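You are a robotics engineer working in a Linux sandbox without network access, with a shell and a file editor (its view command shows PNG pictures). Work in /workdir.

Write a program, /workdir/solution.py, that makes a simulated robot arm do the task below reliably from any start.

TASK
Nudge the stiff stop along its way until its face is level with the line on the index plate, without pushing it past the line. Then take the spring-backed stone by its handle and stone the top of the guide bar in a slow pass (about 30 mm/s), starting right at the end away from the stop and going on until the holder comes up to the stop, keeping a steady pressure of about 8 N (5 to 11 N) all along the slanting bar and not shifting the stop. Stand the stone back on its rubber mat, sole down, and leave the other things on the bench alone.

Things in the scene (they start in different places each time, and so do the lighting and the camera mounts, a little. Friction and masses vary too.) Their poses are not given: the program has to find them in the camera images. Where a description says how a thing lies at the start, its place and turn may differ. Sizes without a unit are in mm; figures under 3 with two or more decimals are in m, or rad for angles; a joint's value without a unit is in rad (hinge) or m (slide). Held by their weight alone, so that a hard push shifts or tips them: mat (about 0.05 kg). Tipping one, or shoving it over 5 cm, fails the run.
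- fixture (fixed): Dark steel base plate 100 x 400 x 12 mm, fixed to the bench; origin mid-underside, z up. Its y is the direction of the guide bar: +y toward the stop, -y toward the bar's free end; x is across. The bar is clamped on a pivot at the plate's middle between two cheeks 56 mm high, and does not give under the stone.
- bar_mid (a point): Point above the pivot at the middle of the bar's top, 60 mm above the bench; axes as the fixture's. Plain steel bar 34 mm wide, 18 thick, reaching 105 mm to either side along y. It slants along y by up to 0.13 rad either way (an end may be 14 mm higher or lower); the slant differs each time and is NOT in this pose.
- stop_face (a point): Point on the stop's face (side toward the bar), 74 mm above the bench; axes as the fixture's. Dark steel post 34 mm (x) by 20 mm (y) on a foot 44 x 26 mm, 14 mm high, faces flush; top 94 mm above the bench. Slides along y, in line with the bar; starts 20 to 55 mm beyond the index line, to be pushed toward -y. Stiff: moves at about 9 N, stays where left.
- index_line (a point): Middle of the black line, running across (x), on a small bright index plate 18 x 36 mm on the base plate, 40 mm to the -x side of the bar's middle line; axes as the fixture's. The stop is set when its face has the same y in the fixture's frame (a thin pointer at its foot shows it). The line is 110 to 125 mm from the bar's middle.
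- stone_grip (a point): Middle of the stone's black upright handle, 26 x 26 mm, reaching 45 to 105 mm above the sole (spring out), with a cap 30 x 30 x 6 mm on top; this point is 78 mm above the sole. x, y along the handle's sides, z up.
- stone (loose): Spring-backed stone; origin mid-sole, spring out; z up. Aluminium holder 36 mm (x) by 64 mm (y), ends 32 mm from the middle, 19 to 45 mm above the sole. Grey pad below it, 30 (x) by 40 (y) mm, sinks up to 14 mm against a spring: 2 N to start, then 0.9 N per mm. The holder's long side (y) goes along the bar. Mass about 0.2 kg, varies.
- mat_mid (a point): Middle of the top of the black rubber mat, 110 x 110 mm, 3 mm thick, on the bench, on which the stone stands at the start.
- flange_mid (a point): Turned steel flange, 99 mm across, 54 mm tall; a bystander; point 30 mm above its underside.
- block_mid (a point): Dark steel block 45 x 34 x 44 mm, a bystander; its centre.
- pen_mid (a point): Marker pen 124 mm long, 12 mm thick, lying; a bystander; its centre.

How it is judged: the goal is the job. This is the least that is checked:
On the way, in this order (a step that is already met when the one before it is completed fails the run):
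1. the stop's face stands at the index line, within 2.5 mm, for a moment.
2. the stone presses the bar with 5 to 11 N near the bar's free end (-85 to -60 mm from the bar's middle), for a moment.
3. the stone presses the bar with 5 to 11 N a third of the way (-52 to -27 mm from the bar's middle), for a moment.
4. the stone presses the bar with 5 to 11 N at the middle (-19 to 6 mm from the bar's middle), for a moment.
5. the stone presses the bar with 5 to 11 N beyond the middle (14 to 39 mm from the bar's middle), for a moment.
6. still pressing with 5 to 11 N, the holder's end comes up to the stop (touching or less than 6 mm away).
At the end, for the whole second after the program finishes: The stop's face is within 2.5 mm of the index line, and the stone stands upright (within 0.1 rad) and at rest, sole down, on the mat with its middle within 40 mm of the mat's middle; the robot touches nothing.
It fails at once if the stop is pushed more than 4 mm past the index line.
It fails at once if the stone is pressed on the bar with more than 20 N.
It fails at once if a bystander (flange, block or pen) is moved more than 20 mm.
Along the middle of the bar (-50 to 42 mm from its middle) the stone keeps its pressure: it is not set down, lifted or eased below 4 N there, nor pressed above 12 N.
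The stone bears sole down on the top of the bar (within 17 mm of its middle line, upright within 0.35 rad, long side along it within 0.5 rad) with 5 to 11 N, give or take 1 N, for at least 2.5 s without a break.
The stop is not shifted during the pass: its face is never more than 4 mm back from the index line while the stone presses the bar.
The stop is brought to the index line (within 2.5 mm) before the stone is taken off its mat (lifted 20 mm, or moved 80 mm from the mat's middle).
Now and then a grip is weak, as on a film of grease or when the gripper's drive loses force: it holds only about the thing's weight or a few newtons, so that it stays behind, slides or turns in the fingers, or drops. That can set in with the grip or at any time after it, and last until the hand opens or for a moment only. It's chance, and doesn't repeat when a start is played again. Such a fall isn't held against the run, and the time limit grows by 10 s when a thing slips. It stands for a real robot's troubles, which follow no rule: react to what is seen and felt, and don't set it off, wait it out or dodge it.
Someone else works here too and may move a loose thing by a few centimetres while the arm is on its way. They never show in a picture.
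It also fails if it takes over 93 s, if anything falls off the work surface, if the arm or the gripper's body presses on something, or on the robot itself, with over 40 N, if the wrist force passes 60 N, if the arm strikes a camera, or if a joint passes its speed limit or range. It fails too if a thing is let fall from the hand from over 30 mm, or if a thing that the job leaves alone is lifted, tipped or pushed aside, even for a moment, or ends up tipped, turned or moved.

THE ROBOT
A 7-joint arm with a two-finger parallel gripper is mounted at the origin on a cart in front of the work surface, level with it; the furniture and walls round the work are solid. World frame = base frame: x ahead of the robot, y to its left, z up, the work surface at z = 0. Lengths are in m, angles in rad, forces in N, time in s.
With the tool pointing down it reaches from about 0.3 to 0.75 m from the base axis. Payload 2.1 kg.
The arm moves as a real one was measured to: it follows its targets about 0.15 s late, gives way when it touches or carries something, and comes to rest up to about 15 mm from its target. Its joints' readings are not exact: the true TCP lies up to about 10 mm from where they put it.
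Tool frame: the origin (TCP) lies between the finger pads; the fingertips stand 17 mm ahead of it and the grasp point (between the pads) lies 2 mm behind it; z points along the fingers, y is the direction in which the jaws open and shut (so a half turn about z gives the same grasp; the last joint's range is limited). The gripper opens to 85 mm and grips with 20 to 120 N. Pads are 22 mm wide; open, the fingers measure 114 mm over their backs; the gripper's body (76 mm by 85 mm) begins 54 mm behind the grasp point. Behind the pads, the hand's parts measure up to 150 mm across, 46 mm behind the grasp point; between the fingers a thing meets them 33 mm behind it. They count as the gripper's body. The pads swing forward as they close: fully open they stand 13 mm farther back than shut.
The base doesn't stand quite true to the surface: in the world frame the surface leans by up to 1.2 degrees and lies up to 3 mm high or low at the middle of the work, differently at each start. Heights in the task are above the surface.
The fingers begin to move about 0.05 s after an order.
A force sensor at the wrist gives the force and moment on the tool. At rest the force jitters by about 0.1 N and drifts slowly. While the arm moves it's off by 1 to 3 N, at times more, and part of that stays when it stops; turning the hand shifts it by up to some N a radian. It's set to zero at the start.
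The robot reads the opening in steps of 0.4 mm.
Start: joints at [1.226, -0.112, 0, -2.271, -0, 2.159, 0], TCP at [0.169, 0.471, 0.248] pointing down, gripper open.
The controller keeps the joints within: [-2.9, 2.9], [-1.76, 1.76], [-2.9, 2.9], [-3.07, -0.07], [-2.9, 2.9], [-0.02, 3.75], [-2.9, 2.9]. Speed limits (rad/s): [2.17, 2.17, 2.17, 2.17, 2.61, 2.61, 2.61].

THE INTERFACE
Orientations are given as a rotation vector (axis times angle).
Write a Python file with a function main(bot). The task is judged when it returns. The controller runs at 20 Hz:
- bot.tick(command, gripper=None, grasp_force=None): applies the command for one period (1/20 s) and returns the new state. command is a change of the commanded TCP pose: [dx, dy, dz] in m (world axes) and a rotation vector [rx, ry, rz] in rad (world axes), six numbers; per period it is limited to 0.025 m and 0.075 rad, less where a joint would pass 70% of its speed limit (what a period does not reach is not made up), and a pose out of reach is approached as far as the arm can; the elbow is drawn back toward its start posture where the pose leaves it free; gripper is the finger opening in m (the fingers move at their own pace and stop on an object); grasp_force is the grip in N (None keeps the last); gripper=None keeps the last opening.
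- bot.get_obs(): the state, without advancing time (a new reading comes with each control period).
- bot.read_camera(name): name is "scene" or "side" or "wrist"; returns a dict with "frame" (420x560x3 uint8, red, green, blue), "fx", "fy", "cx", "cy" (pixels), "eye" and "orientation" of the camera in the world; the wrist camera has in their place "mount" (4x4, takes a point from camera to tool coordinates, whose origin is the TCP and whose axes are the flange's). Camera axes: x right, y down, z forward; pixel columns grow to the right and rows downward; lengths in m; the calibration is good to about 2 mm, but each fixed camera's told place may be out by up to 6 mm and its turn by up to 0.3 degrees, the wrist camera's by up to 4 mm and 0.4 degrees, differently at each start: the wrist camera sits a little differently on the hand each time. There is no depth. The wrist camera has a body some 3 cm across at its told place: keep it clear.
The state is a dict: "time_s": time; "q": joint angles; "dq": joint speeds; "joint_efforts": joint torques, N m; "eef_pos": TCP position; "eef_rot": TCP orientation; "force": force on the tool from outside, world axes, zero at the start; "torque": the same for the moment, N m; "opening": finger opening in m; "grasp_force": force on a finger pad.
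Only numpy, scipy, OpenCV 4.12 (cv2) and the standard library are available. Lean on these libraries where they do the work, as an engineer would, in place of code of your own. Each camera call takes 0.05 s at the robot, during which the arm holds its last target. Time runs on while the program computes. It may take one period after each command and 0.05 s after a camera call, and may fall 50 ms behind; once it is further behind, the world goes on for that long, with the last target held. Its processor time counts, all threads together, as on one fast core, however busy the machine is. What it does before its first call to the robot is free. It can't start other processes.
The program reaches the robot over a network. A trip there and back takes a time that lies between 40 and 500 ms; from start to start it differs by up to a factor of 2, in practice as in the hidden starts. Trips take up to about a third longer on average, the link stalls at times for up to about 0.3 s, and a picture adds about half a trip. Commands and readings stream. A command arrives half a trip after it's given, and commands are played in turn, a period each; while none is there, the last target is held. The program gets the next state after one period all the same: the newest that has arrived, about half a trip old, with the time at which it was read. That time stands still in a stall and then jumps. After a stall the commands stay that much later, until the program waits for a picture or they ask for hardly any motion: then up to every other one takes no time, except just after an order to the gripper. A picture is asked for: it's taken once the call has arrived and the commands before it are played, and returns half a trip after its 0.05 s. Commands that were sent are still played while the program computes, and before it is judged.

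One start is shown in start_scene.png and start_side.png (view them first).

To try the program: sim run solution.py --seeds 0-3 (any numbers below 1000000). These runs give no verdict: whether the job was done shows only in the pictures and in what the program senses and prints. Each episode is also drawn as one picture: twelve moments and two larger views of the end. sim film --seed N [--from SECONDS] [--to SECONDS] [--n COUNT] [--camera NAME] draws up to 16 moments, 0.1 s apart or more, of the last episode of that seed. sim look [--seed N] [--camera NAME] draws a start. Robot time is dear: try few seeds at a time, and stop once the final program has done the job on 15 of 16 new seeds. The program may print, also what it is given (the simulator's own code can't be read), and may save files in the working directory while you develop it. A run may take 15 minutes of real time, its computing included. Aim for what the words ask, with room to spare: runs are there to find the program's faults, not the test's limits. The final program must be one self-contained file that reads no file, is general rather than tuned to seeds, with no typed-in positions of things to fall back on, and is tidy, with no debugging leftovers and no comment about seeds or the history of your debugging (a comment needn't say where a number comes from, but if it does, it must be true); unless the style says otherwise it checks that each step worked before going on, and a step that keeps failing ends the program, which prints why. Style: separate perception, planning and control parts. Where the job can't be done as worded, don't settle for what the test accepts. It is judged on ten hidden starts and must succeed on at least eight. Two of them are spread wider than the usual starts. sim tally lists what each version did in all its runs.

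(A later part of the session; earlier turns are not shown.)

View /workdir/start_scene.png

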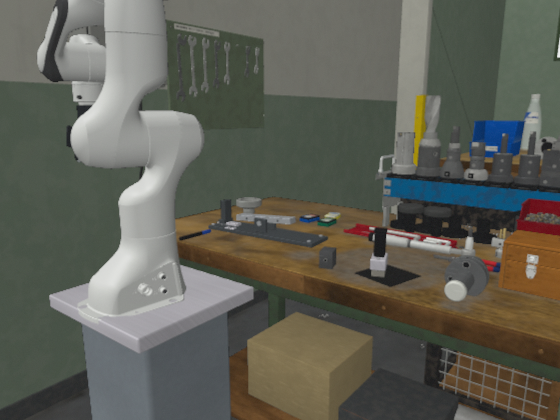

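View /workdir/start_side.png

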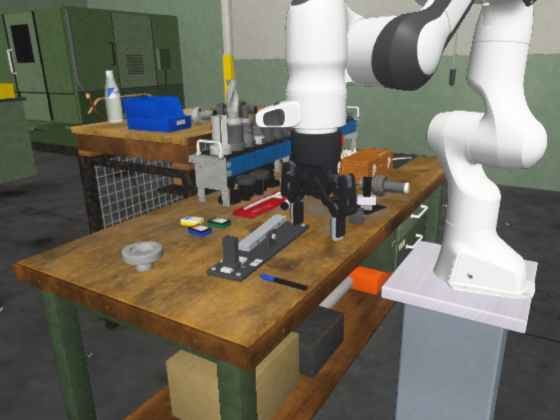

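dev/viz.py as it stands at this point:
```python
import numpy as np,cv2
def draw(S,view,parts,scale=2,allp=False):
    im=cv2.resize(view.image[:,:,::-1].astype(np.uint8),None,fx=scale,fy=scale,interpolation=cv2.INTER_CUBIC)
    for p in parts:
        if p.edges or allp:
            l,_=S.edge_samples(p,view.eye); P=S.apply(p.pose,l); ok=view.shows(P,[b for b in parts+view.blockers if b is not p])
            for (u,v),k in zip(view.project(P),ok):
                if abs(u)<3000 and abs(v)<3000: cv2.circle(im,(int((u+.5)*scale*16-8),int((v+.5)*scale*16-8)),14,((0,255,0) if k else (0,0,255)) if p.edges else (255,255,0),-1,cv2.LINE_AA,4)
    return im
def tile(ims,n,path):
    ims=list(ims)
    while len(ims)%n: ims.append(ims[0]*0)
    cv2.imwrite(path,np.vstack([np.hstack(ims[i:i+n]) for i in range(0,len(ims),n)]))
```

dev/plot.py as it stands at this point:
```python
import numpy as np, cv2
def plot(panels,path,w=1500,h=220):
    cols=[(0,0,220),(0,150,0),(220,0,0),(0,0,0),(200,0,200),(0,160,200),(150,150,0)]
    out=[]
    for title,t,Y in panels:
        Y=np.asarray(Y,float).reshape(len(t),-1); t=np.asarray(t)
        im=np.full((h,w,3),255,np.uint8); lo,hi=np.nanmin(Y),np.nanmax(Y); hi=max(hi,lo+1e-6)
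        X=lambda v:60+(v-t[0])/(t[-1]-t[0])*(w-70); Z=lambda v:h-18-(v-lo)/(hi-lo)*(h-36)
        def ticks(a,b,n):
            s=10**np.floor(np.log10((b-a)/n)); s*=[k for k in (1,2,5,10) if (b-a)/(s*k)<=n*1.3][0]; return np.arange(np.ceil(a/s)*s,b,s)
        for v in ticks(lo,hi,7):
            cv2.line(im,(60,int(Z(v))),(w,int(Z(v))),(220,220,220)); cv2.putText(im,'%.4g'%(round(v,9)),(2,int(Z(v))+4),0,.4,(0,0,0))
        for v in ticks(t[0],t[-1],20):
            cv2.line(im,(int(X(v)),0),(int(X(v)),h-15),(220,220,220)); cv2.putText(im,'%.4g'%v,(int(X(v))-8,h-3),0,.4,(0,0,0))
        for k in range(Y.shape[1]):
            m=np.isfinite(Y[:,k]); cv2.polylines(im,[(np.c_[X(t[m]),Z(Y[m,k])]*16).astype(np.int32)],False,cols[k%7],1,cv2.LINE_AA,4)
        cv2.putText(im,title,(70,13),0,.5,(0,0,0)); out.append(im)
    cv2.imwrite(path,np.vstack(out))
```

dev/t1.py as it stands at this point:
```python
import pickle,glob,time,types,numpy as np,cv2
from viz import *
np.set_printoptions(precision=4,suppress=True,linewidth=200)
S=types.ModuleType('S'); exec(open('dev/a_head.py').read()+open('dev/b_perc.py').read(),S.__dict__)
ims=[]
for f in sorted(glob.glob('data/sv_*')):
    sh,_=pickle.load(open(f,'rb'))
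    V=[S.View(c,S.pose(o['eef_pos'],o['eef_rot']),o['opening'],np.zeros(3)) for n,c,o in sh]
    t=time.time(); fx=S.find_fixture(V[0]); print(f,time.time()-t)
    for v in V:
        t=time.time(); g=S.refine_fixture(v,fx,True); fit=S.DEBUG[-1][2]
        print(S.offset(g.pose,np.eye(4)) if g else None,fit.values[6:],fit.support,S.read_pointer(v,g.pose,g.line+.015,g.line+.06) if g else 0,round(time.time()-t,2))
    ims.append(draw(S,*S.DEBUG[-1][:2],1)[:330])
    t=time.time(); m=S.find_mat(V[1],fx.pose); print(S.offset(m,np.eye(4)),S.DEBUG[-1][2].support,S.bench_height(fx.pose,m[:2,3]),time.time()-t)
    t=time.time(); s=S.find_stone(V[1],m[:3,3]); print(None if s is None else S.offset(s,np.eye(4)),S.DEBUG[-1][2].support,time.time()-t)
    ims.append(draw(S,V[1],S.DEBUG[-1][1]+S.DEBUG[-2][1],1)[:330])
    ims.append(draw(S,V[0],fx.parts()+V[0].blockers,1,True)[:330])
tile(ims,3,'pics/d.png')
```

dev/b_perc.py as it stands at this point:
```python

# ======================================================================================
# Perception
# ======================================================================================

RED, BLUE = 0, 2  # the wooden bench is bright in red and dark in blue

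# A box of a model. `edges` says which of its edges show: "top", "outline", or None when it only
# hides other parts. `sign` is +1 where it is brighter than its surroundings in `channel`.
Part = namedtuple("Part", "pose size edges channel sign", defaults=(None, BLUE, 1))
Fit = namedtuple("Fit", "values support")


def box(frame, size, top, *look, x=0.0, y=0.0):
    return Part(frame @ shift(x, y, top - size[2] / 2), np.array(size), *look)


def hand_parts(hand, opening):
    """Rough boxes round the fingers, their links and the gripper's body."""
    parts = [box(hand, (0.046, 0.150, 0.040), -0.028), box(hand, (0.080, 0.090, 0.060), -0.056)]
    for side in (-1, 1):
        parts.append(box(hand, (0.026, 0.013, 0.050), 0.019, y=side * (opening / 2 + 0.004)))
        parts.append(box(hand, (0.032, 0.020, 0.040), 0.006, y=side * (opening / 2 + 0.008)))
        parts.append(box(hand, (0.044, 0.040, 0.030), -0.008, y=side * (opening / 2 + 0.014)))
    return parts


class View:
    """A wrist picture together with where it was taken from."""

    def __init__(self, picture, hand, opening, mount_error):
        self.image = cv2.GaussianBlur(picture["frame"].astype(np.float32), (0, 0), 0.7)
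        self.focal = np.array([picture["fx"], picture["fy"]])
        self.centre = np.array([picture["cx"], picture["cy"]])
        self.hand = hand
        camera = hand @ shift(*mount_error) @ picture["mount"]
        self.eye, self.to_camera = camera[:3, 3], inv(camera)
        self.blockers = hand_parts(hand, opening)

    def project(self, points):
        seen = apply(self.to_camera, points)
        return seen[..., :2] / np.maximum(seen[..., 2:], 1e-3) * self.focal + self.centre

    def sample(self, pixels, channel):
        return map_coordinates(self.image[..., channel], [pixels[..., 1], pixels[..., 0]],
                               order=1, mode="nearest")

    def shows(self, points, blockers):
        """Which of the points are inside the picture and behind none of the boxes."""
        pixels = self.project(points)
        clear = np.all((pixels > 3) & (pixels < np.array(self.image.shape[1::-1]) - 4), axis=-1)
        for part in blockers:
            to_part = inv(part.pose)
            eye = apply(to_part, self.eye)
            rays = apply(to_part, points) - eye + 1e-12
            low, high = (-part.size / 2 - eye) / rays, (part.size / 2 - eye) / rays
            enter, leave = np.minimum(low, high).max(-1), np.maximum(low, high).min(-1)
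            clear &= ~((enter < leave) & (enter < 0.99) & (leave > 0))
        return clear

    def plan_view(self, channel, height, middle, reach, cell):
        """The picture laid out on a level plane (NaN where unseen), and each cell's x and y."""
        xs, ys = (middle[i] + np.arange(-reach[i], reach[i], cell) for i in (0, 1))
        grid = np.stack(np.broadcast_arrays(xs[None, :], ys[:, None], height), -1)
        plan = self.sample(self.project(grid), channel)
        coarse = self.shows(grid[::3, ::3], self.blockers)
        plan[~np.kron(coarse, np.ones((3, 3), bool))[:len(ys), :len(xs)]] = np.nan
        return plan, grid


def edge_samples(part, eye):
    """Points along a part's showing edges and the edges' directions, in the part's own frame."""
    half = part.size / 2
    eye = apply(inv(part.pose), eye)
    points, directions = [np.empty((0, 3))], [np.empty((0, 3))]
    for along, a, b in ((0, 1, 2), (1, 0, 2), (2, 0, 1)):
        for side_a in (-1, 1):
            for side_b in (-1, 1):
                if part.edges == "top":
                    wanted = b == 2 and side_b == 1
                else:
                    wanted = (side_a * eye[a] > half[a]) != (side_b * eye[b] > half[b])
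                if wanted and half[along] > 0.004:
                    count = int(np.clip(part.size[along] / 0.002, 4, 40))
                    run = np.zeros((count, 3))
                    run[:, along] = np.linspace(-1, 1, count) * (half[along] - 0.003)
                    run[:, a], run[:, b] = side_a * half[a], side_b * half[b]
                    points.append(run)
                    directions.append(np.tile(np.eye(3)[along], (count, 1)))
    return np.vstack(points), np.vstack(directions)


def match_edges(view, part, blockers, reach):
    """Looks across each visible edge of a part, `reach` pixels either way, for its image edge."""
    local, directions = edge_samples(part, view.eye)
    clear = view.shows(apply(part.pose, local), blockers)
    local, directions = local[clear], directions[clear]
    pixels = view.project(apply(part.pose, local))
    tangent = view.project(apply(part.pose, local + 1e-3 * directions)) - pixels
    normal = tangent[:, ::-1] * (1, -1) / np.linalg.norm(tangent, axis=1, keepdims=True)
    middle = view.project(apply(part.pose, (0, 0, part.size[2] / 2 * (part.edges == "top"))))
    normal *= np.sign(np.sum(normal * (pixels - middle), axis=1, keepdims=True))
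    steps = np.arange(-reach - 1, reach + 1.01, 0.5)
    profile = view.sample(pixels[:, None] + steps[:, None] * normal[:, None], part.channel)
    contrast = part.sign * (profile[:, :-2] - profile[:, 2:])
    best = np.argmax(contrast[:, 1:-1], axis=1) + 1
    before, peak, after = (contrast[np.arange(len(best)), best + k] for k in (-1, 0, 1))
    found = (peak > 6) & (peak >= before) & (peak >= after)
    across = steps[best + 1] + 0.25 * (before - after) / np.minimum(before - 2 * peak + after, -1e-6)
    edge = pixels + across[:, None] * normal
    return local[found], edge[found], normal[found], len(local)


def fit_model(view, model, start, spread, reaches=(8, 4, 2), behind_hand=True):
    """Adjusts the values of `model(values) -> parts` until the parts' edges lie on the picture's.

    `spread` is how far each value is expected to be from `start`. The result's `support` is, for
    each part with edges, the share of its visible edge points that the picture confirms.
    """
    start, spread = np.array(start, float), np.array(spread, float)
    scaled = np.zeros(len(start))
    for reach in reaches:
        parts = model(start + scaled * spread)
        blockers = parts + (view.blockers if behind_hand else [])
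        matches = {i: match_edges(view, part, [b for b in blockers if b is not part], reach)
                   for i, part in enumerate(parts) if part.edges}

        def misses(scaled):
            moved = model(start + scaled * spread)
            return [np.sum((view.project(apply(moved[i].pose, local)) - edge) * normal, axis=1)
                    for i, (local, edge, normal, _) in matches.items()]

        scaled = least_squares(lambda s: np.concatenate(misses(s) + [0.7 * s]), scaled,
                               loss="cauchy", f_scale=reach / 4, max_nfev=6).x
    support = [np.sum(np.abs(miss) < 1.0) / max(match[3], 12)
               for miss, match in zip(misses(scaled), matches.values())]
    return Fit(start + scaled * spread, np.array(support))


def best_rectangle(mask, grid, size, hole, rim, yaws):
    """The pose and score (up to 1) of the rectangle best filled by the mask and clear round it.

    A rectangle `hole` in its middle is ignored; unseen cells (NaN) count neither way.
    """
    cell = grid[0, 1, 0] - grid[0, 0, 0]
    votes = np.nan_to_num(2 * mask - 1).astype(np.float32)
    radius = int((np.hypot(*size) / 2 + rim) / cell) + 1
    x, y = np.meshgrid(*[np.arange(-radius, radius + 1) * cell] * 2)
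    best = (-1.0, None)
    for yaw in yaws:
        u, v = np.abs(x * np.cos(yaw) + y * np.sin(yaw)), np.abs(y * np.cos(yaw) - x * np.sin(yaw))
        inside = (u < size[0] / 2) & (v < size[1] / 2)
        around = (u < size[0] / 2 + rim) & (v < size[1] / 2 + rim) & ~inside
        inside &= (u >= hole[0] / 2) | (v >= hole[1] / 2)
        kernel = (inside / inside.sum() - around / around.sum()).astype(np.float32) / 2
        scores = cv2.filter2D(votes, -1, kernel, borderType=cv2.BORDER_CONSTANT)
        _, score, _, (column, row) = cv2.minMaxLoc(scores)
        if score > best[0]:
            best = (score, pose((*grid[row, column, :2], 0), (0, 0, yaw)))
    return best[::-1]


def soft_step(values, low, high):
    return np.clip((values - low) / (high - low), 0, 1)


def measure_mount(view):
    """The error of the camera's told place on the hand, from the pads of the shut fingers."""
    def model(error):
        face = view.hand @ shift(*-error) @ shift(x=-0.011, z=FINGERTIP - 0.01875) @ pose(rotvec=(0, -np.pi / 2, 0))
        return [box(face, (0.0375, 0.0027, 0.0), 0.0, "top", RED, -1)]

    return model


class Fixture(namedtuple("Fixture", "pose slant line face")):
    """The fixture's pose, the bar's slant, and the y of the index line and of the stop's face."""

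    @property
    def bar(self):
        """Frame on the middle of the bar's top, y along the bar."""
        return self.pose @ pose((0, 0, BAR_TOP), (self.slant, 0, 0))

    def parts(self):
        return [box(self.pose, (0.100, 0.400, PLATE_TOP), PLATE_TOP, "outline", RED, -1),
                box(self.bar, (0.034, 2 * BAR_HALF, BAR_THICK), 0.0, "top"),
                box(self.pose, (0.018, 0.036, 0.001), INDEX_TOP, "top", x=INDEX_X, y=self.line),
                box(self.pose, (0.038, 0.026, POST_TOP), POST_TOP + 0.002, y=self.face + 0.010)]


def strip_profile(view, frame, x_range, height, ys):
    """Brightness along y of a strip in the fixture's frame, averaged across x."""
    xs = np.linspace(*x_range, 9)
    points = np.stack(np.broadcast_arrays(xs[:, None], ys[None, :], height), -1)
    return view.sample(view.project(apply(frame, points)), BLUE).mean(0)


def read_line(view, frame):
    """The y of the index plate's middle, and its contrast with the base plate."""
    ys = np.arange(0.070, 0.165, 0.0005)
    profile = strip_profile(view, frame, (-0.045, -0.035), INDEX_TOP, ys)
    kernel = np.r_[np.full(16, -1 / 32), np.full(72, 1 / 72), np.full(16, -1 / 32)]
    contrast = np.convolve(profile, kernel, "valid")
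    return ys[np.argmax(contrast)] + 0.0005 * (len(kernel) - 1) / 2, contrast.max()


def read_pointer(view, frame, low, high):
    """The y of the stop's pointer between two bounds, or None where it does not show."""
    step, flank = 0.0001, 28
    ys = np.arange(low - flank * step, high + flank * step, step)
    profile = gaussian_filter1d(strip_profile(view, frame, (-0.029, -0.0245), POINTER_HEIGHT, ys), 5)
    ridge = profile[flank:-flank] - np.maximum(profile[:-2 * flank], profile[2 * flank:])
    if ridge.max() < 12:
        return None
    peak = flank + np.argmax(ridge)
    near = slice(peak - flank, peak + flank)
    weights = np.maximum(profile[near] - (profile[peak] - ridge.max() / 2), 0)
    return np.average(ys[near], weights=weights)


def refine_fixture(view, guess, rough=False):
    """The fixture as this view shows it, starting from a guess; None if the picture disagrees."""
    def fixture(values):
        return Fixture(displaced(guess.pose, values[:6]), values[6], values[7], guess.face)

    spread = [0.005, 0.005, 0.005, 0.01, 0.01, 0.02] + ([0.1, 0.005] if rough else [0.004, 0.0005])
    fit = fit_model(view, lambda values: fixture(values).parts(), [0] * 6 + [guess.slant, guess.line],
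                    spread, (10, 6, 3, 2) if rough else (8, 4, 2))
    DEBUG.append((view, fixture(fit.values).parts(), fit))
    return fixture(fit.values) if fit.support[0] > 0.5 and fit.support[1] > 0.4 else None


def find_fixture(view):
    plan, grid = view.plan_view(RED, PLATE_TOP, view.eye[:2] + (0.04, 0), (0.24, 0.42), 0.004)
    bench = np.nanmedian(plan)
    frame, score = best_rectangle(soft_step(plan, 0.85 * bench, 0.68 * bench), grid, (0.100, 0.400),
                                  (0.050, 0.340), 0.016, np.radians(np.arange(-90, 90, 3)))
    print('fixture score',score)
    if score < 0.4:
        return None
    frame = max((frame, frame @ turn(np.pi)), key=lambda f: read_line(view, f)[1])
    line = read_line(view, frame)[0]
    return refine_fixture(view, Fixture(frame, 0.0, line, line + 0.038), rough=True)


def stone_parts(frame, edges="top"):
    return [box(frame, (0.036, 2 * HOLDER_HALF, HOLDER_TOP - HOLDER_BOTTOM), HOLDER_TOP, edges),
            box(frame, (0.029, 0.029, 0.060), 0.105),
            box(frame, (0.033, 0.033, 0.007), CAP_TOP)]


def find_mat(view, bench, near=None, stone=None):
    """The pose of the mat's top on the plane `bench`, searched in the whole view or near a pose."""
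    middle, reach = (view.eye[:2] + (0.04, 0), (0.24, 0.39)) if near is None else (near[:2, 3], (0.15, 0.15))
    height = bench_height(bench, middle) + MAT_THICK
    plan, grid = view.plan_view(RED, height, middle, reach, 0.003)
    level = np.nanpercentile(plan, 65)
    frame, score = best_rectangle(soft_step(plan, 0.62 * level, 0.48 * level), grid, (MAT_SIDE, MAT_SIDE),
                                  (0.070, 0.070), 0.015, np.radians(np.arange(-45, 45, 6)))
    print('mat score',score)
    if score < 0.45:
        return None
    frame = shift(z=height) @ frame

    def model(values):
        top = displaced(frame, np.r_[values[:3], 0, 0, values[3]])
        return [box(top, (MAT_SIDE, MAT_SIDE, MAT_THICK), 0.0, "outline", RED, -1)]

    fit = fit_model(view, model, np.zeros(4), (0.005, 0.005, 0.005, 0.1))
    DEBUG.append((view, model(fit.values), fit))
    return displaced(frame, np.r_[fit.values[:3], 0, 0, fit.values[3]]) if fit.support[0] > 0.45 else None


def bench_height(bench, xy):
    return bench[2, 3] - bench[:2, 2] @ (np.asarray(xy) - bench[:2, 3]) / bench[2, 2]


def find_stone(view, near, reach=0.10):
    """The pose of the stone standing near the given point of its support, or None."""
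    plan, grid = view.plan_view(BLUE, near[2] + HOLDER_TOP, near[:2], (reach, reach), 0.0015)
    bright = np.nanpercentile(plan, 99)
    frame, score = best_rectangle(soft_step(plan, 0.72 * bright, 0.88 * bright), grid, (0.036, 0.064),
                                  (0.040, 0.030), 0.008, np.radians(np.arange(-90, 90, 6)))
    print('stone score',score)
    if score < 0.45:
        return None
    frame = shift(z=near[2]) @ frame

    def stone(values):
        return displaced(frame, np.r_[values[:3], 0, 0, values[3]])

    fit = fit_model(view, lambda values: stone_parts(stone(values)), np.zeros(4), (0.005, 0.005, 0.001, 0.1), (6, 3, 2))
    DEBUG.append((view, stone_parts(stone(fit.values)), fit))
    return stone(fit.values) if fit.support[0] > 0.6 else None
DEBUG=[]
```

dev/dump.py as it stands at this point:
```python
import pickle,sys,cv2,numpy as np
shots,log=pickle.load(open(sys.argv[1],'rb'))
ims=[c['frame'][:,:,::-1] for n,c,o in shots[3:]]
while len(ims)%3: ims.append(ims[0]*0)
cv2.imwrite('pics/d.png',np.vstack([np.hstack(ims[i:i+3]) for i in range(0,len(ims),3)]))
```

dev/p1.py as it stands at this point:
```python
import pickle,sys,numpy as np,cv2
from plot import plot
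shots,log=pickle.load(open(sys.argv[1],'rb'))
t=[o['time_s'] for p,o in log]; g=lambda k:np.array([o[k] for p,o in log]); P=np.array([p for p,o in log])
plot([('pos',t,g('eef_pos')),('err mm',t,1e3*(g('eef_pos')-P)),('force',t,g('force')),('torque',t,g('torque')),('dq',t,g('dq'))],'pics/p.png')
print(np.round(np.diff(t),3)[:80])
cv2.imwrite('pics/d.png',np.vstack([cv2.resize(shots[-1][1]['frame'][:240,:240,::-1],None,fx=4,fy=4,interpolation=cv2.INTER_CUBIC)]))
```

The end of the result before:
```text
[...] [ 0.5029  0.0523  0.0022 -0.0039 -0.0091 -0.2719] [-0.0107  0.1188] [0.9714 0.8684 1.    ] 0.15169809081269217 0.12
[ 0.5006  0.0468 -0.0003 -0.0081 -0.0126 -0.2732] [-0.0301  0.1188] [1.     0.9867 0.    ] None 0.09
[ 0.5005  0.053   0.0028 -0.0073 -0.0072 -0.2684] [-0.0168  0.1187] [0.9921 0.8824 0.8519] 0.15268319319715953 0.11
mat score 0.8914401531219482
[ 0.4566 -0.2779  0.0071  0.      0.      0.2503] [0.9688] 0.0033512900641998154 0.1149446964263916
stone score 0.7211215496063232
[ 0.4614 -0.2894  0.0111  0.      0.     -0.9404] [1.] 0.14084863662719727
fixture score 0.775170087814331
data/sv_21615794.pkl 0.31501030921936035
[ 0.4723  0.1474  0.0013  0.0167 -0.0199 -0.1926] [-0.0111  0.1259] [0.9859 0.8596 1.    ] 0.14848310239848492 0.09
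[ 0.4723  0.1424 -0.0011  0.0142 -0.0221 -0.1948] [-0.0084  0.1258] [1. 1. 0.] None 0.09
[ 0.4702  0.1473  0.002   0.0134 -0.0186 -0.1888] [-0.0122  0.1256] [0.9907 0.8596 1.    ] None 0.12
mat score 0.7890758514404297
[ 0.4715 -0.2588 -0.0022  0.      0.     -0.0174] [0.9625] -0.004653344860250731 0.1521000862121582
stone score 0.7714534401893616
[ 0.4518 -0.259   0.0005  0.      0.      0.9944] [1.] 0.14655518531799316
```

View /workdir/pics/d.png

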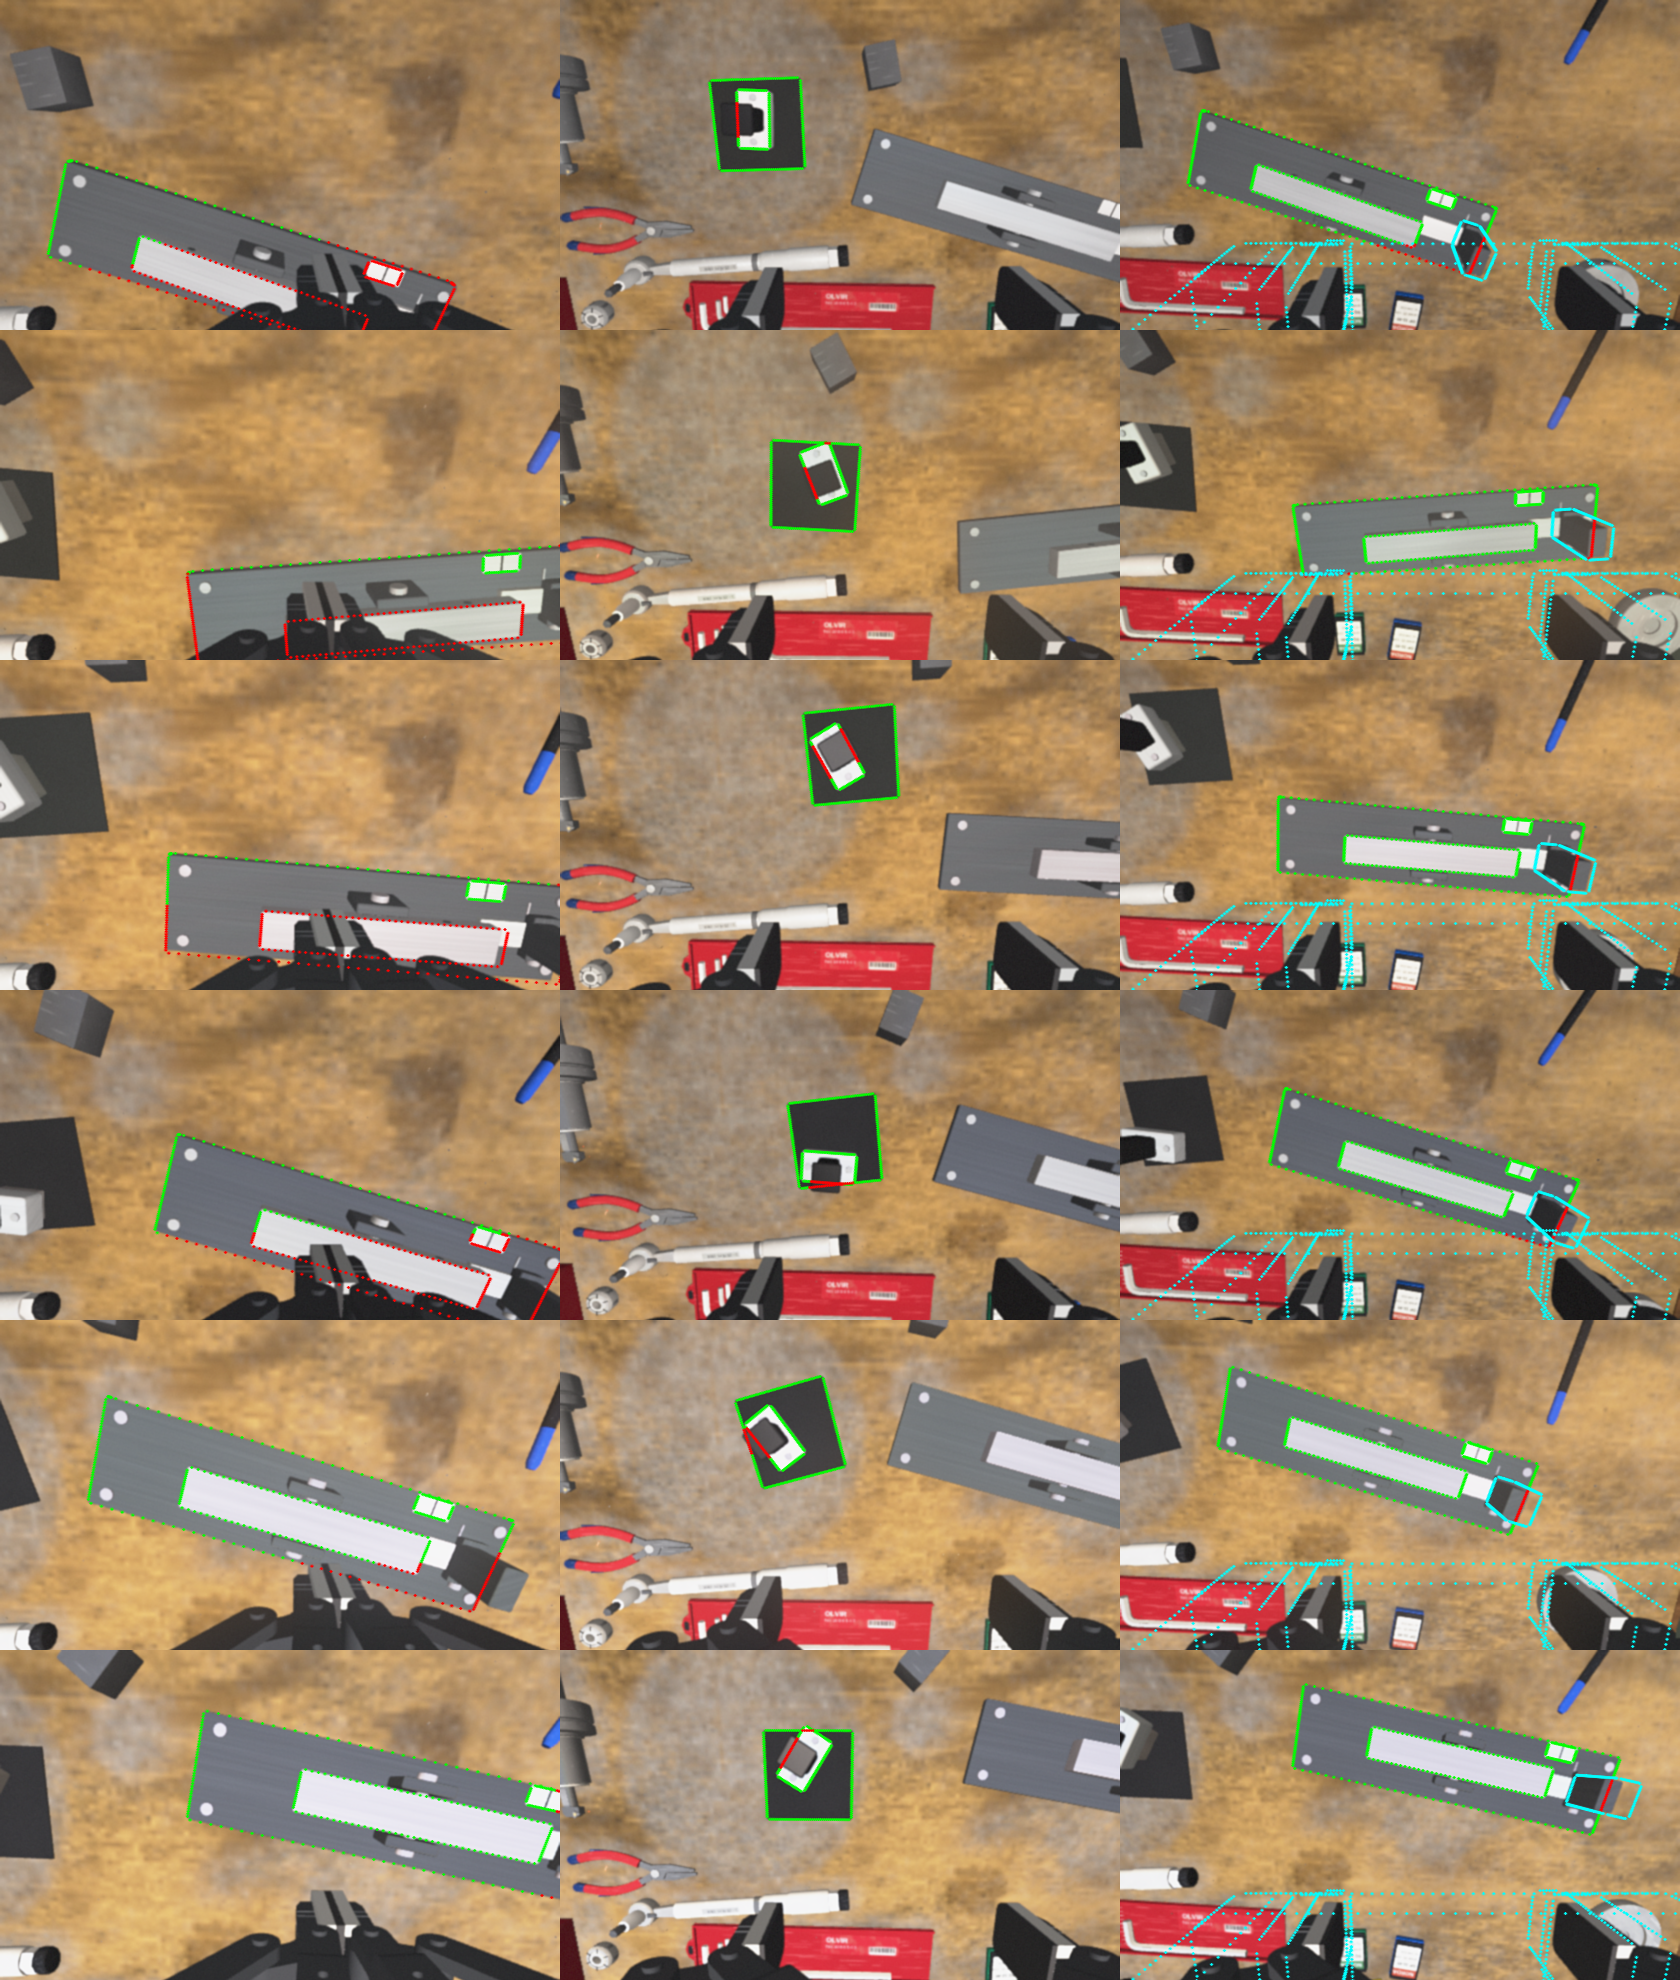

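```bash
cd /workdir; python3 - <<'E'
s=open('dev/b_perc.py').read()
a=s.index('    parts = [box(hand, (0.046'); b=s.index('    return parts\n\n\nclass View')
s=s[:a]+'''    parts = [box(hand, (0.040, 0.150, 0.030), -0.044), box(hand, (0.078, 0.090, 0.060), -0.062)]
    for side in (-1, 1):
        parts.append(box(hand, (0.025, 0.011, 0.050), 0.018, y=side * (opening / 2 + 0.004)))
        parts.append(box(hand, (0.027, 0.014, 0.040), 0.004, y=side * (opening / 2 + 0.008)))
        parts.append(box(hand, (0.032, 0.030, 0.030), -0.020, y=side * (opening / 2 + 0.014)))
'''+s[b:]
open('dev/b_perc.py','w').write(s)
E
cat > dev/t2.py <<'E'
import pickle,glob,time,types,numpy as np,cv2
from viz import *
from scipy.optimize import least_squares
np.set_printoptions(precision=4,suppress=True,linewidth=200)
S=types.ModuleType('S'); exec(open('dev/a_head.py').read()+open('dev/b_perc.py').read(),S.__dict__)
D=[];sl=[]
for si,f in enumerate(sorted(glob.glob('data/sv_*'))):
    sh,_=pickle.load(open(f,'rb'))
    V=[S.View(c,S.pose(o['eef_pos'],o['eef_rot']),o['opening'],np.zeros(3)) for n,c,o in sh]
    fx=S.find_fixture(V[0]); fx=fx._replace(face=S.read_pointer(V[0],fx.pose,fx.line+.015,fx.line+.06)); sl+=[fx.slant,fx.line]
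    for v in V:
        g=S.refine_fixture(v,fx,True)
        if g is None: continue
        P=g.parts(); M=[S.match_edges(v,p,[b for b in P+v.blockers if b is not p],2) for p in P[:3]]
        D.append((si,v,g,M))
names='k1 f barw barl barz pivot platew platel idxw idxl idxz idxx'.split()
def res(x,split=False):
    G=dict(zip(names,x)); s=x[12:24].reshape(-1,2); out=[]
    for j,(si,v,g,M) in enumerate(D):
        T=S.displaced(g.pose,x[24+6*j:30+6*j]*1e-3)
        bar=T@S.pose((0,0,.06-(9+G['pivot'])*1e-3+G['barz']*1e-3),(s[si,0],0,0))@S.shift(z=(9+G['pivot'])*1e-3-.009)
        Ps=[T@S.shift(z=.006),bar,T@S.shift(-.04+G['idxx']*1e-3,s[si,1],.0125+G['idxz']*1e-3)]
        sc=[(1+G['platew']/100,1+G['platel']/400,1),(1+G['barw']/34,1+G['barl']/210,1),(1+G['idxw']/18,1+G['idxl']/36,1)]
        for Pp,k,(l,e,n,_) in zip(Ps,sc,M):
            u=(v.project(S.apply(Pp,l*k))-v.centre)/v.focal; u=u*(1+G['f']*.01)*(1+G['k1']*.01*(u**2).sum(1,keepdims=True))
            out.append(((u*v.focal+v.centre-e)*n).sum(1))
    if split: return out
    return np.concatenate(out+[x[:12]*.05*w,x[24:]*.01])
for w in (np.r_[1e4,1e4,np.ones(10)],np.r_[1,1e4,np.ones(10)],np.ones(12)):
    r=least_squares(res,np.r_[np.zeros(12),sl,np.zeros(6*len(D))],loss='cauchy',f_scale=.3,x_scale='jac',max_nfev=20)
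    print(r.cost,np.median(np.abs(r.fun)),dict(zip(names,r.x[:12].round(2).tolist()))); print(r.x[12:24])
    for j,(si,v,g,M) in enumerate(D): print(si,S.offset(S.displaced(g.pose,r.x[24+6*j:30+6*j]*1e-3),np.eye(4)))
E
OMP_NUM_THREADS=1 python3 dev/t2.py | grep -v score
```

```text
46.41582104045606 0.10285594654916508 {'k1': -0.0, 'f': -0.0, 'barw': 0.24, 'barl': 2.88, 'barz': 0.32, 'pivot': 7.55, 'platew': 1.11, 'platel': 4.81, 'idxw': 0.95, 'idxl': 1.31, 'idxz': 1.0, 'idxx': -0.53}
[ 0.0915  0.126  -0.047   0.1118 -0.018   0.1134 -0.0162  0.1219 -0.0179  0.12   -0.013   0.1269]
0 [ 0.5854  0.0044  0.0026  0.0063 -0.0174 -0.3015]
0 [ 0.5829  0.0022 -0.0006 -0.0094 -0.0128 -0.3008]
0 [ 0.5852  0.0045  0.0002 -0.006  -0.0154 -0.2998]
1 [ 0.591   0.1431 -0.0023 -0.0065 -0.0003  0.0901]
1 [ 0.5897  0.1419 -0.01   -0.0237  0.0016  0.0895]
2 [ 0.5721  0.1193 -0.0012 -0.0003 -0.038  -0.0655]
2 [ 0.5701  0.1178 -0.0046 -0.0006 -0.0333 -0.0631]
2 [ 0.5705  0.1209  0.0012 -0.005  -0.0475 -0.0608]
3 [ 0.5632  0.1133 -0.0017  0.0125 -0.0181 -0.2747]
3 [ 0.5628  0.1111 -0.0034  0.0092 -0.0202 -0.2735]
3 [ 0.5618  0.1137  0.0007  0.0096 -0.0209 -0.2713]
4 [ 0.5034  0.052  -0.0033 -0.0042 -0.0093 -0.2723]
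4 [ 0.5011  0.0497 -0.0053 -0.0145 -0.0132 -0.273 ]
4 [ 0.5013  0.0532 -0.0012 -0.0065 -0.0076 -0.2687]
5 [ 0.4724  0.1482 -0.0042  0.0171 -0.0207 -0.1927]
5 [ 0.4725  0.1467 -0.0062  0.0167 -0.0222 -0.1953]
5 [ 0.4706  0.1487 -0.002   0.0133 -0.0186 -0.1888]
46.39481572343728 0.10243953607735837 {'k1': -0.12, 'f': -0.0, 'barw': 0.2, 'barl': 2.65, 'barz': 0.28, 'pivot': 7.64, 'platew': 1.01, 'platel': 4.45, 'idxw': 0.94, 'idxl': 1.28, 'idxz': 1.0, 'idxx': -0.49}
[ 0.0917  0.1259 -0.047   0.1117 -0.0181  0.1133 -0.0163  0.1218 -0.0176  0.1199 -0.0132  0.1268]
0 [ 0.5852  0.0045  0.0032  0.0058 -0.0174 -0.3016]
0 [ 0.5827  0.002   0.     -0.0086 -0.013  -0.3006]
0 [ 0.585   0.0045  0.0006 -0.0064 -0.0156 -0.2998]
1 [ 0.5909  0.1431 -0.0017 -0.0062 -0.0004  0.0902]
1 [ 0.5895  0.1416 -0.0093 -0.0233  0.0015  0.0895]
2 [ 0.572   0.1193 -0.0007 -0.0001 -0.038  -0.0655]
2 [ 0.5699  0.1175 -0.0039 -0.     -0.0334 -0.0629]
2 [ 0.5703  0.1208  0.0017 -0.0045 -0.0478 -0.0607]
3 [ 0.5631  0.1132 -0.0012  0.0126 -0.0181 -0.2747]
3 [ 0.5626  0.1108 -0.0026  0.0103 -0.0202 -0.2732]
3 [ 0.5616  0.1137  0.0011  0.0099 -0.0213 -0.2712]
4 [ 0.5034  0.052  -0.0028 -0.0044 -0.0091 -0.2724]
4 [ 0.5011  0.0494 -0.0045 -0.0135 -0.0132 -0.2727]
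4 [ 0.5012  0.0532 -0.0007 -0.0065 -0.0076 -0.2687]
5 [ 0.4723  0.1481 -0.0036  0.0173 -0.0203 -0.1926]
5 [ 0.4724  0.1464 -0.0051  0.0191 -0.0222 -0.1953]
5 [ 0.4705  0.1486 -0.0015  0.0139 -0.0185 -0.1887]
47.2347310697553 0.10241211992903244 {'k1': -0.03, 'f': -0.04, 'barw': -0.17, 'barl': 0.23, 'barz': -0.11, 'pivot': -0.21, 'platew': -0.06, 'platel': 0.09, 'idxw': 0.73, 'idxl': 0.87, 'idxz': 0.72, 'idxx': -0.04}
[ 0.0908  0.125  -0.0502  0.1104 -0.0175  0.1121 -0.0155  0.1205 -0.017   0.1187 -0.0126  0.1256]
0 [ 0.5837  0.0049  0.0085  0.0122 -0.0208 -0.3002]
0 [ 0.5816 -0.0002  0.0036 -0.0017 -0.0143 -0.2998]
0 [ 0.5831  0.0047  0.0055  0.0022 -0.0207 -0.2974]
1 [ 0.5894  0.1426  0.0035 -0.009  -0.0014  0.0892]
1 [ 0.5884  0.138  -0.0052 -0.0237 -0.0007  0.089 ]
2 [ 0.5708  0.1189  0.0044 -0.0011 -0.0385 -0.0657]
2 [ 0.5689  0.114   0.0004 -0.002  -0.0337 -0.0633]
2 [ 0.5688  0.1198  0.0056 -0.0041 -0.0492 -0.0606]
3 [ 0.562   0.1129  0.004   0.0118 -0.0185 -0.2748]
3 [ 0.5616  0.1074  0.002   0.0098 -0.0202 -0.2734]
3 [ 0.5603  0.1128  0.005   0.0095 -0.0226 -0.2712]
4 [ 0.5029  0.0523  0.0023 -0.0049 -0.0093 -0.2723]
4 [ 0.5006  0.0466  0.0002 -0.0146 -0.0129 -0.2729]
4 [ 0.5005  0.053   0.003  -0.0071 -0.0078 -0.2687]
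5 [ 0.4722  0.1474  0.0014  0.0169 -0.0203 -0.1926]
5 [ 0.4722  0.1426 -0.0011  0.016  -0.0217 -0.1953]
5 [ 0.4701  0.1473  0.0022  0.0134 -0.0183 -0.1887]
```

```bash
cd /workdir; cat > dev/t3.py <<'E'
import pickle,glob,time,types,numpy as np,cv2
from viz import *
from plot import plot
np.set_printoptions(precision=2,suppress=True,linewidth=200)
S=types.ModuleType('S'); exec(open('dev/a_head.py').read()+open('dev/b_perc.py').read(),S.__dict__)
ims=[];pan=[]
for si,f in enumerate(sorted(glob.glob('data/sv_*'))):
    sh,log=pickle.load(open(f,'rb'))
    n,c,o=sh[2]; v=S.View(c,np.eye(4),0,np.zeros(3)); v.image=c['frame'].astype(np.float32); print(o['opening'],o['grasp_force'])
    y,z=np.meshgrid(np.arange(.02,-.02,-.0001),np.arange(.035,-.035,-.0001))
    px=v.project(np.stack([y*0-.011,y,z],-1)); im=np.stack([v.sample(px,k) for k in (2,1,0)],-1).astype(np.uint8).copy()
    for zz in (.017,-.0205): cv2.line(im,(0,int((.035-zz)*1e4)),(400,int((.035-zz)*1e4)),(0,255,0))
    cv2.line(im,(200,0),(200,700),(0,255,0)); ims.append(im)
    pan.append(('F',[o['time_s'] for p,o in log],[o['force'] for p,o in log]))
tile(ims,3,'pics/d.png'); plot(pan,'pics/p.png',h=180)
E
python3 dev/t3.py
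```

View /workdir/pics/d.png

View /workdir/pics/p.png

```text
0.0 0.0
0.0 0.0
0.0 0.0
0.0 0.0
0.0 0.0
0.0 0.0
```

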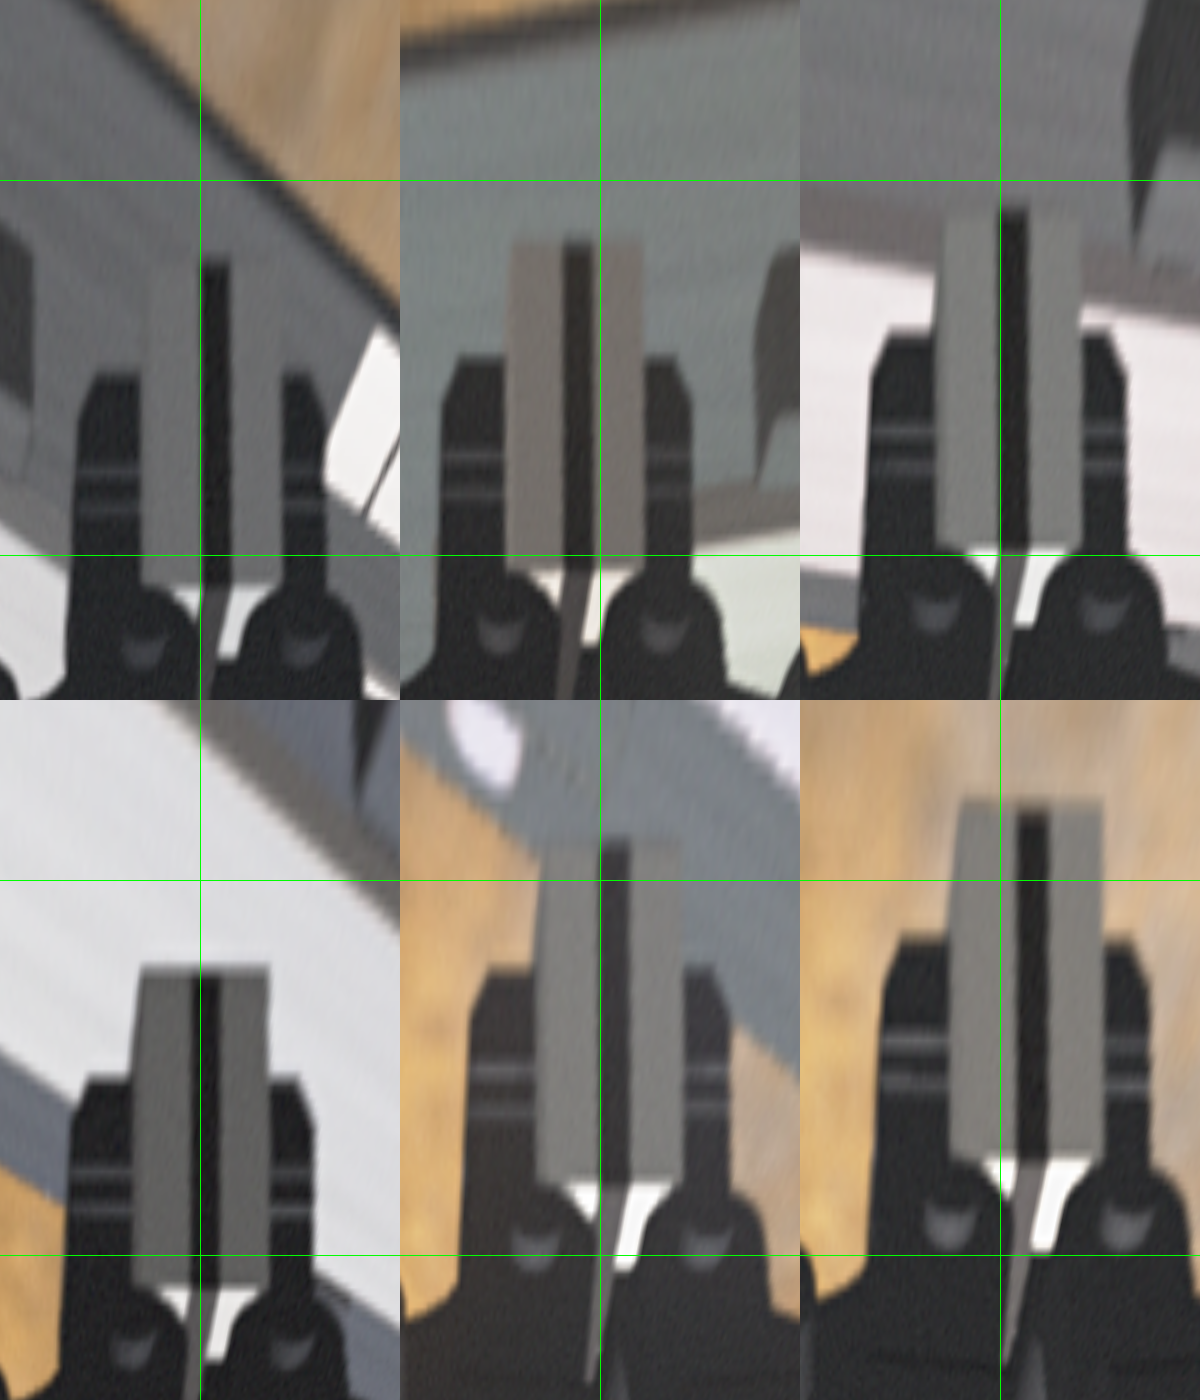

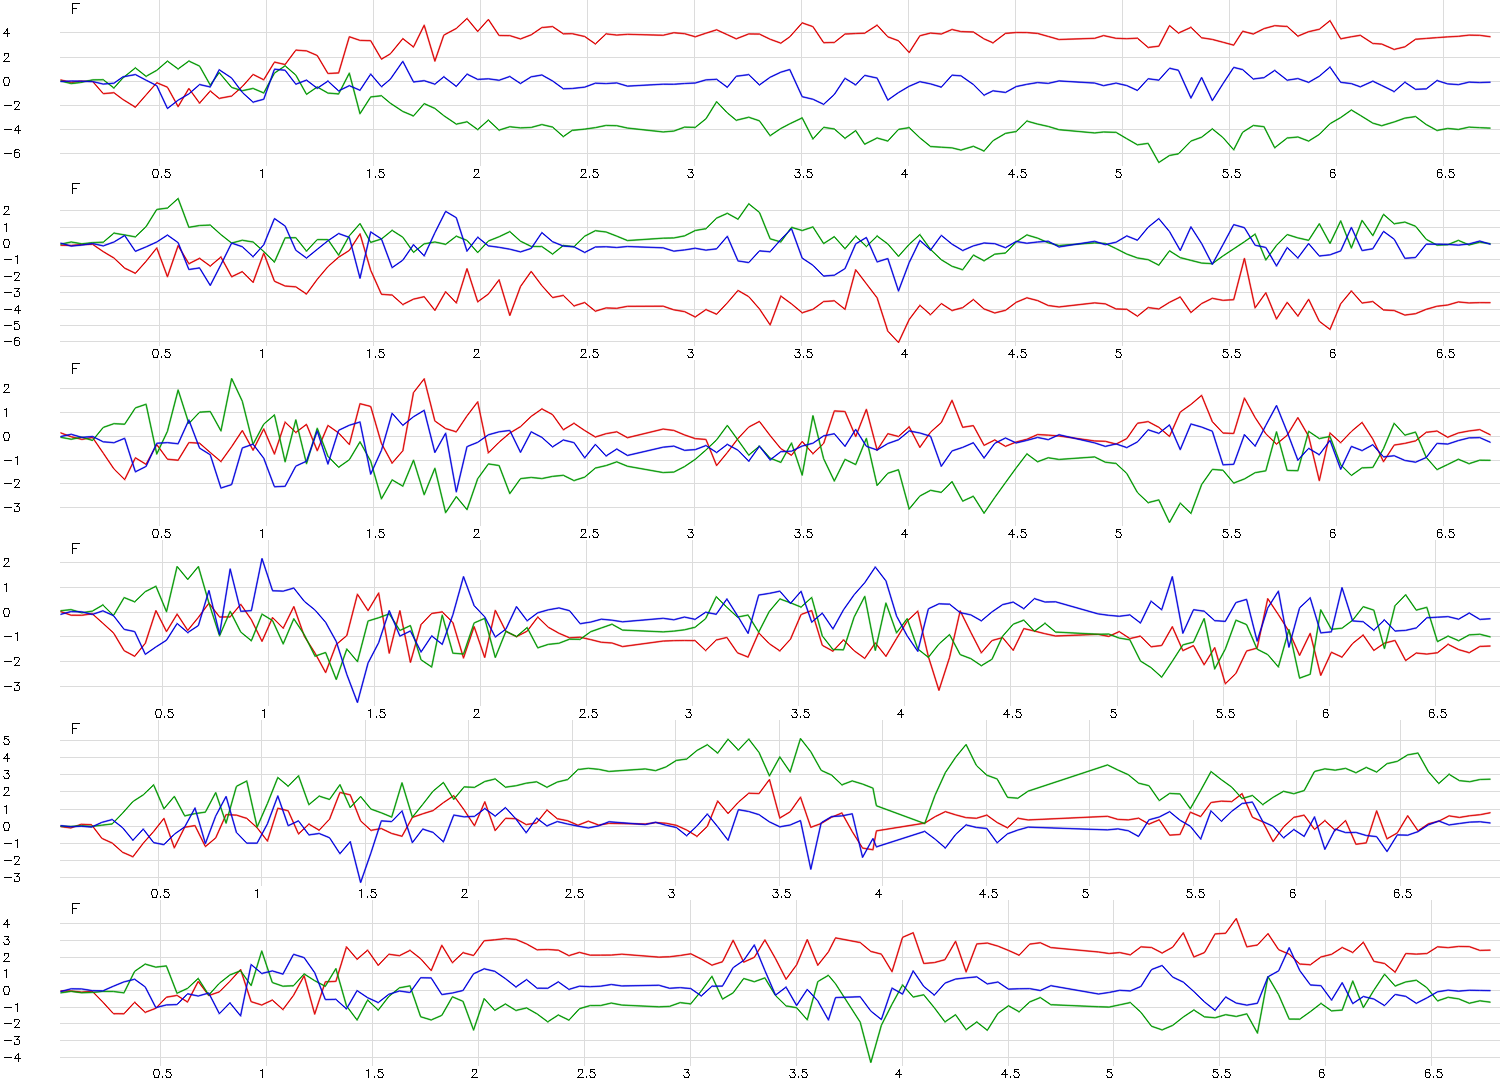

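```bash
cd /workdir; python3 - <<'E'
s=open('dev/b_perc.py').read()
a=s.index('def measure_mount'); b=s.index('class Fixture')
s=s[:a]+'''def measure_mount(view):
    """The error of the camera's told place on the hand, from the sides of the shut finger pads.

    They show as a grey field with a black stripe down its middle and a bright patch at its root.
    """
    def model(error):
        side = view.hand @ shift(*-error) @ pose((-0.011, 0, FINGERTIP), (0, -np.pi / 2, 0))
        return [box(side, (PAD_LENGTH, 0.0029, 0), 0, "top", RED, -1, x=-PAD_LENGTH / 2),
                box(side, (0.020, PADS_THICK, 0), 0, "sides", RED, 1, x=0.010 - PAD_LENGTH)]

    def pixels(error, along, across):
        points = np.stack(np.broadcast_arrays(-0.011, across, FINGERTIP - along), -1)
        return view.project(apply(view.hand, points - error[..., None, :]))

    def contrast(errors, along, across, step):
        ahead = view.sample(pixels(errors, along + step[0], across + step[1]), RED)
        behind = view.sample(pixels(errors, along - step[0], across - step[1]), RED)
        return np.clip(ahead - behind, -60, 60).mean(-1)

    def score(errors):
        run, d = np.linspace(0.014, PAD_LENGTH - 0.003, 8), 0.0004
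        total = contrast(errors, np.zeros(3), np.linspace(-5e-4, 5e-4, 3), (-2 * d, 0))
        for side in (-1, 1):
            total += contrast(errors, run, side * PAD_GAP / 2, (0, side * d))
            total += contrast(errors, run, side * PADS_THICK / 2, (0, -side * d))
            total += contrast(errors, PAD_LENGTH, side * np.linspace(0.002, 0.004, 3), (2 * d, 0))
        return total

    best = np.zeros(3)
    for step in (0.0008, 0.0002):
        axis = np.arange(-7, 8) * step
        errors = best + np.stack(np.meshgrid(axis, axis, axis), -1).reshape(-1, 3)
        scores = score(errors)
        best = errors[np.argmax(scores)]
    print('mount',best*1e3,scores.max())
    return best if scores.max() > 60 else None


'''+s[b:]
a=s.index('    def model(error):\n        side'); b=s.index('    def pixels(error')
s=s[:a]+s[b:]
s=s.replace("RED, BLUE = 0, 2 ","PAD_LENGTH, PAD_GAP, PADS_THICK = 0.0335, 0.0029, 0.0143\nRED, BLUE = 0, 2 ")
s=s.replace("DEBUG=[]\n",'''

def find_held_stone(view, guess):
    """The held stone's pose in the tool frame, starting from a guess; None if it is not there."""
    def stone(values):
        pivot = shift(z=GRIP_HEIGHT)
        return view.hand @ guess @ pivot @ pose(values[:3], values[3:]) @ inv(pivot)

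    fit = fit_model(view, lambda values: stone_parts(stone(values)), np.zeros(6),
                    (0.003, 0.002, 0.006, 0.01, 0.03, 0.02), (14, 7, 3, 2))
    DEBUG.append((view, stone_parts(stone(fit.values)), fit))
    return inv(view.hand) @ stone(fit.values) if fit.support[0] > 0.6 else None
DEBUG=[]
''')
s=s.replace("def refine_fixture(view, guess, rough=False):","def refine_fixture(view, guess, rough=False, hidden_by=()):").replace("lambda values: fixture(values).parts(), [0]","lambda values: fixture(values).parts() + list(hidden_by), [0]")
open('dev/b_perc.py','w').write(s)
E
cat > dev/t4.py <<'E'
import pickle,glob,time,types,numpy as np,cv2
np.set_printoptions(precision=2,suppress=True,linewidth=200)
S=types.ModuleType('S'); exec(open('dev/a_head.py').read()+open('dev/b_perc.py').read(),S.__dict__)
for L,W in((.0335,.0143),(.0325,.0143),(.0345,.0143),(.0335,.0147)):
  S.PAD_LENGTH=L;S.PADS_THICK=W;print(L,W)
  for si,f in enumerate(sorted(glob.glob('data/sv_*'))):
    sh,log=pickle.load(open(f,'rb'))
    n,c,o=sh[2]; v=S.View(c,np.eye(4),0,np.zeros(3)); t=time.time(); S.measure_mount(v)
print(time.time()-t)
E
python3 dev/t4.py
```

```text
0.0335 0.0143
mount [-2.   2.2  3.4] 304.4549
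mount [-0.6 -2.2  4.2] 323.38684
mount [0.4 1.  3.8] 344.5903
mount [-1.8  1.   3.6] 323.04077
mount [ 1.2  0.8 -1.2] 302.4798
mount [3.  1.8 0.2] 362.56613
0.0325 0.0143
mount [-1.8  2.2  4.4] 300.53546
mount [-1.6 -2.   3. ] 316.07574
mount [1.4 0.6 6.6] 346.48068
mount [-3.   1.4  2.6] 323.6095
mount [2.2 0.4 1.8] 304.11462
mount [3.4 1.6 2. ] 365.9288
0.0345 0.0143
mount [-3.   2.6  0.6] 298.3496
mount [-1.8 -1.8  1.4] 316.5166
mount [-1.   1.6  0.2] 337.77432
mount [-3.   1.4  0.6] 321.87793
mount [-0.4  1.4 -5.4] 298.02625
mount [ 1.8  2.4 -3.2] 350.8223
0.0335 0.0147
mount [-2.   2.2  3.4] 304.64917
mount [-1.8 -1.8  1.8] 324.03543
mount [0.4 1.  3.8] 341.55313
mount [-3.6  1.6  0.4] 319.2448
mount [-0.4  1.4 -4.4] 298.1357
mount [ 2.4  2.  -1. ] 363.77615
0.19533896446228027
```

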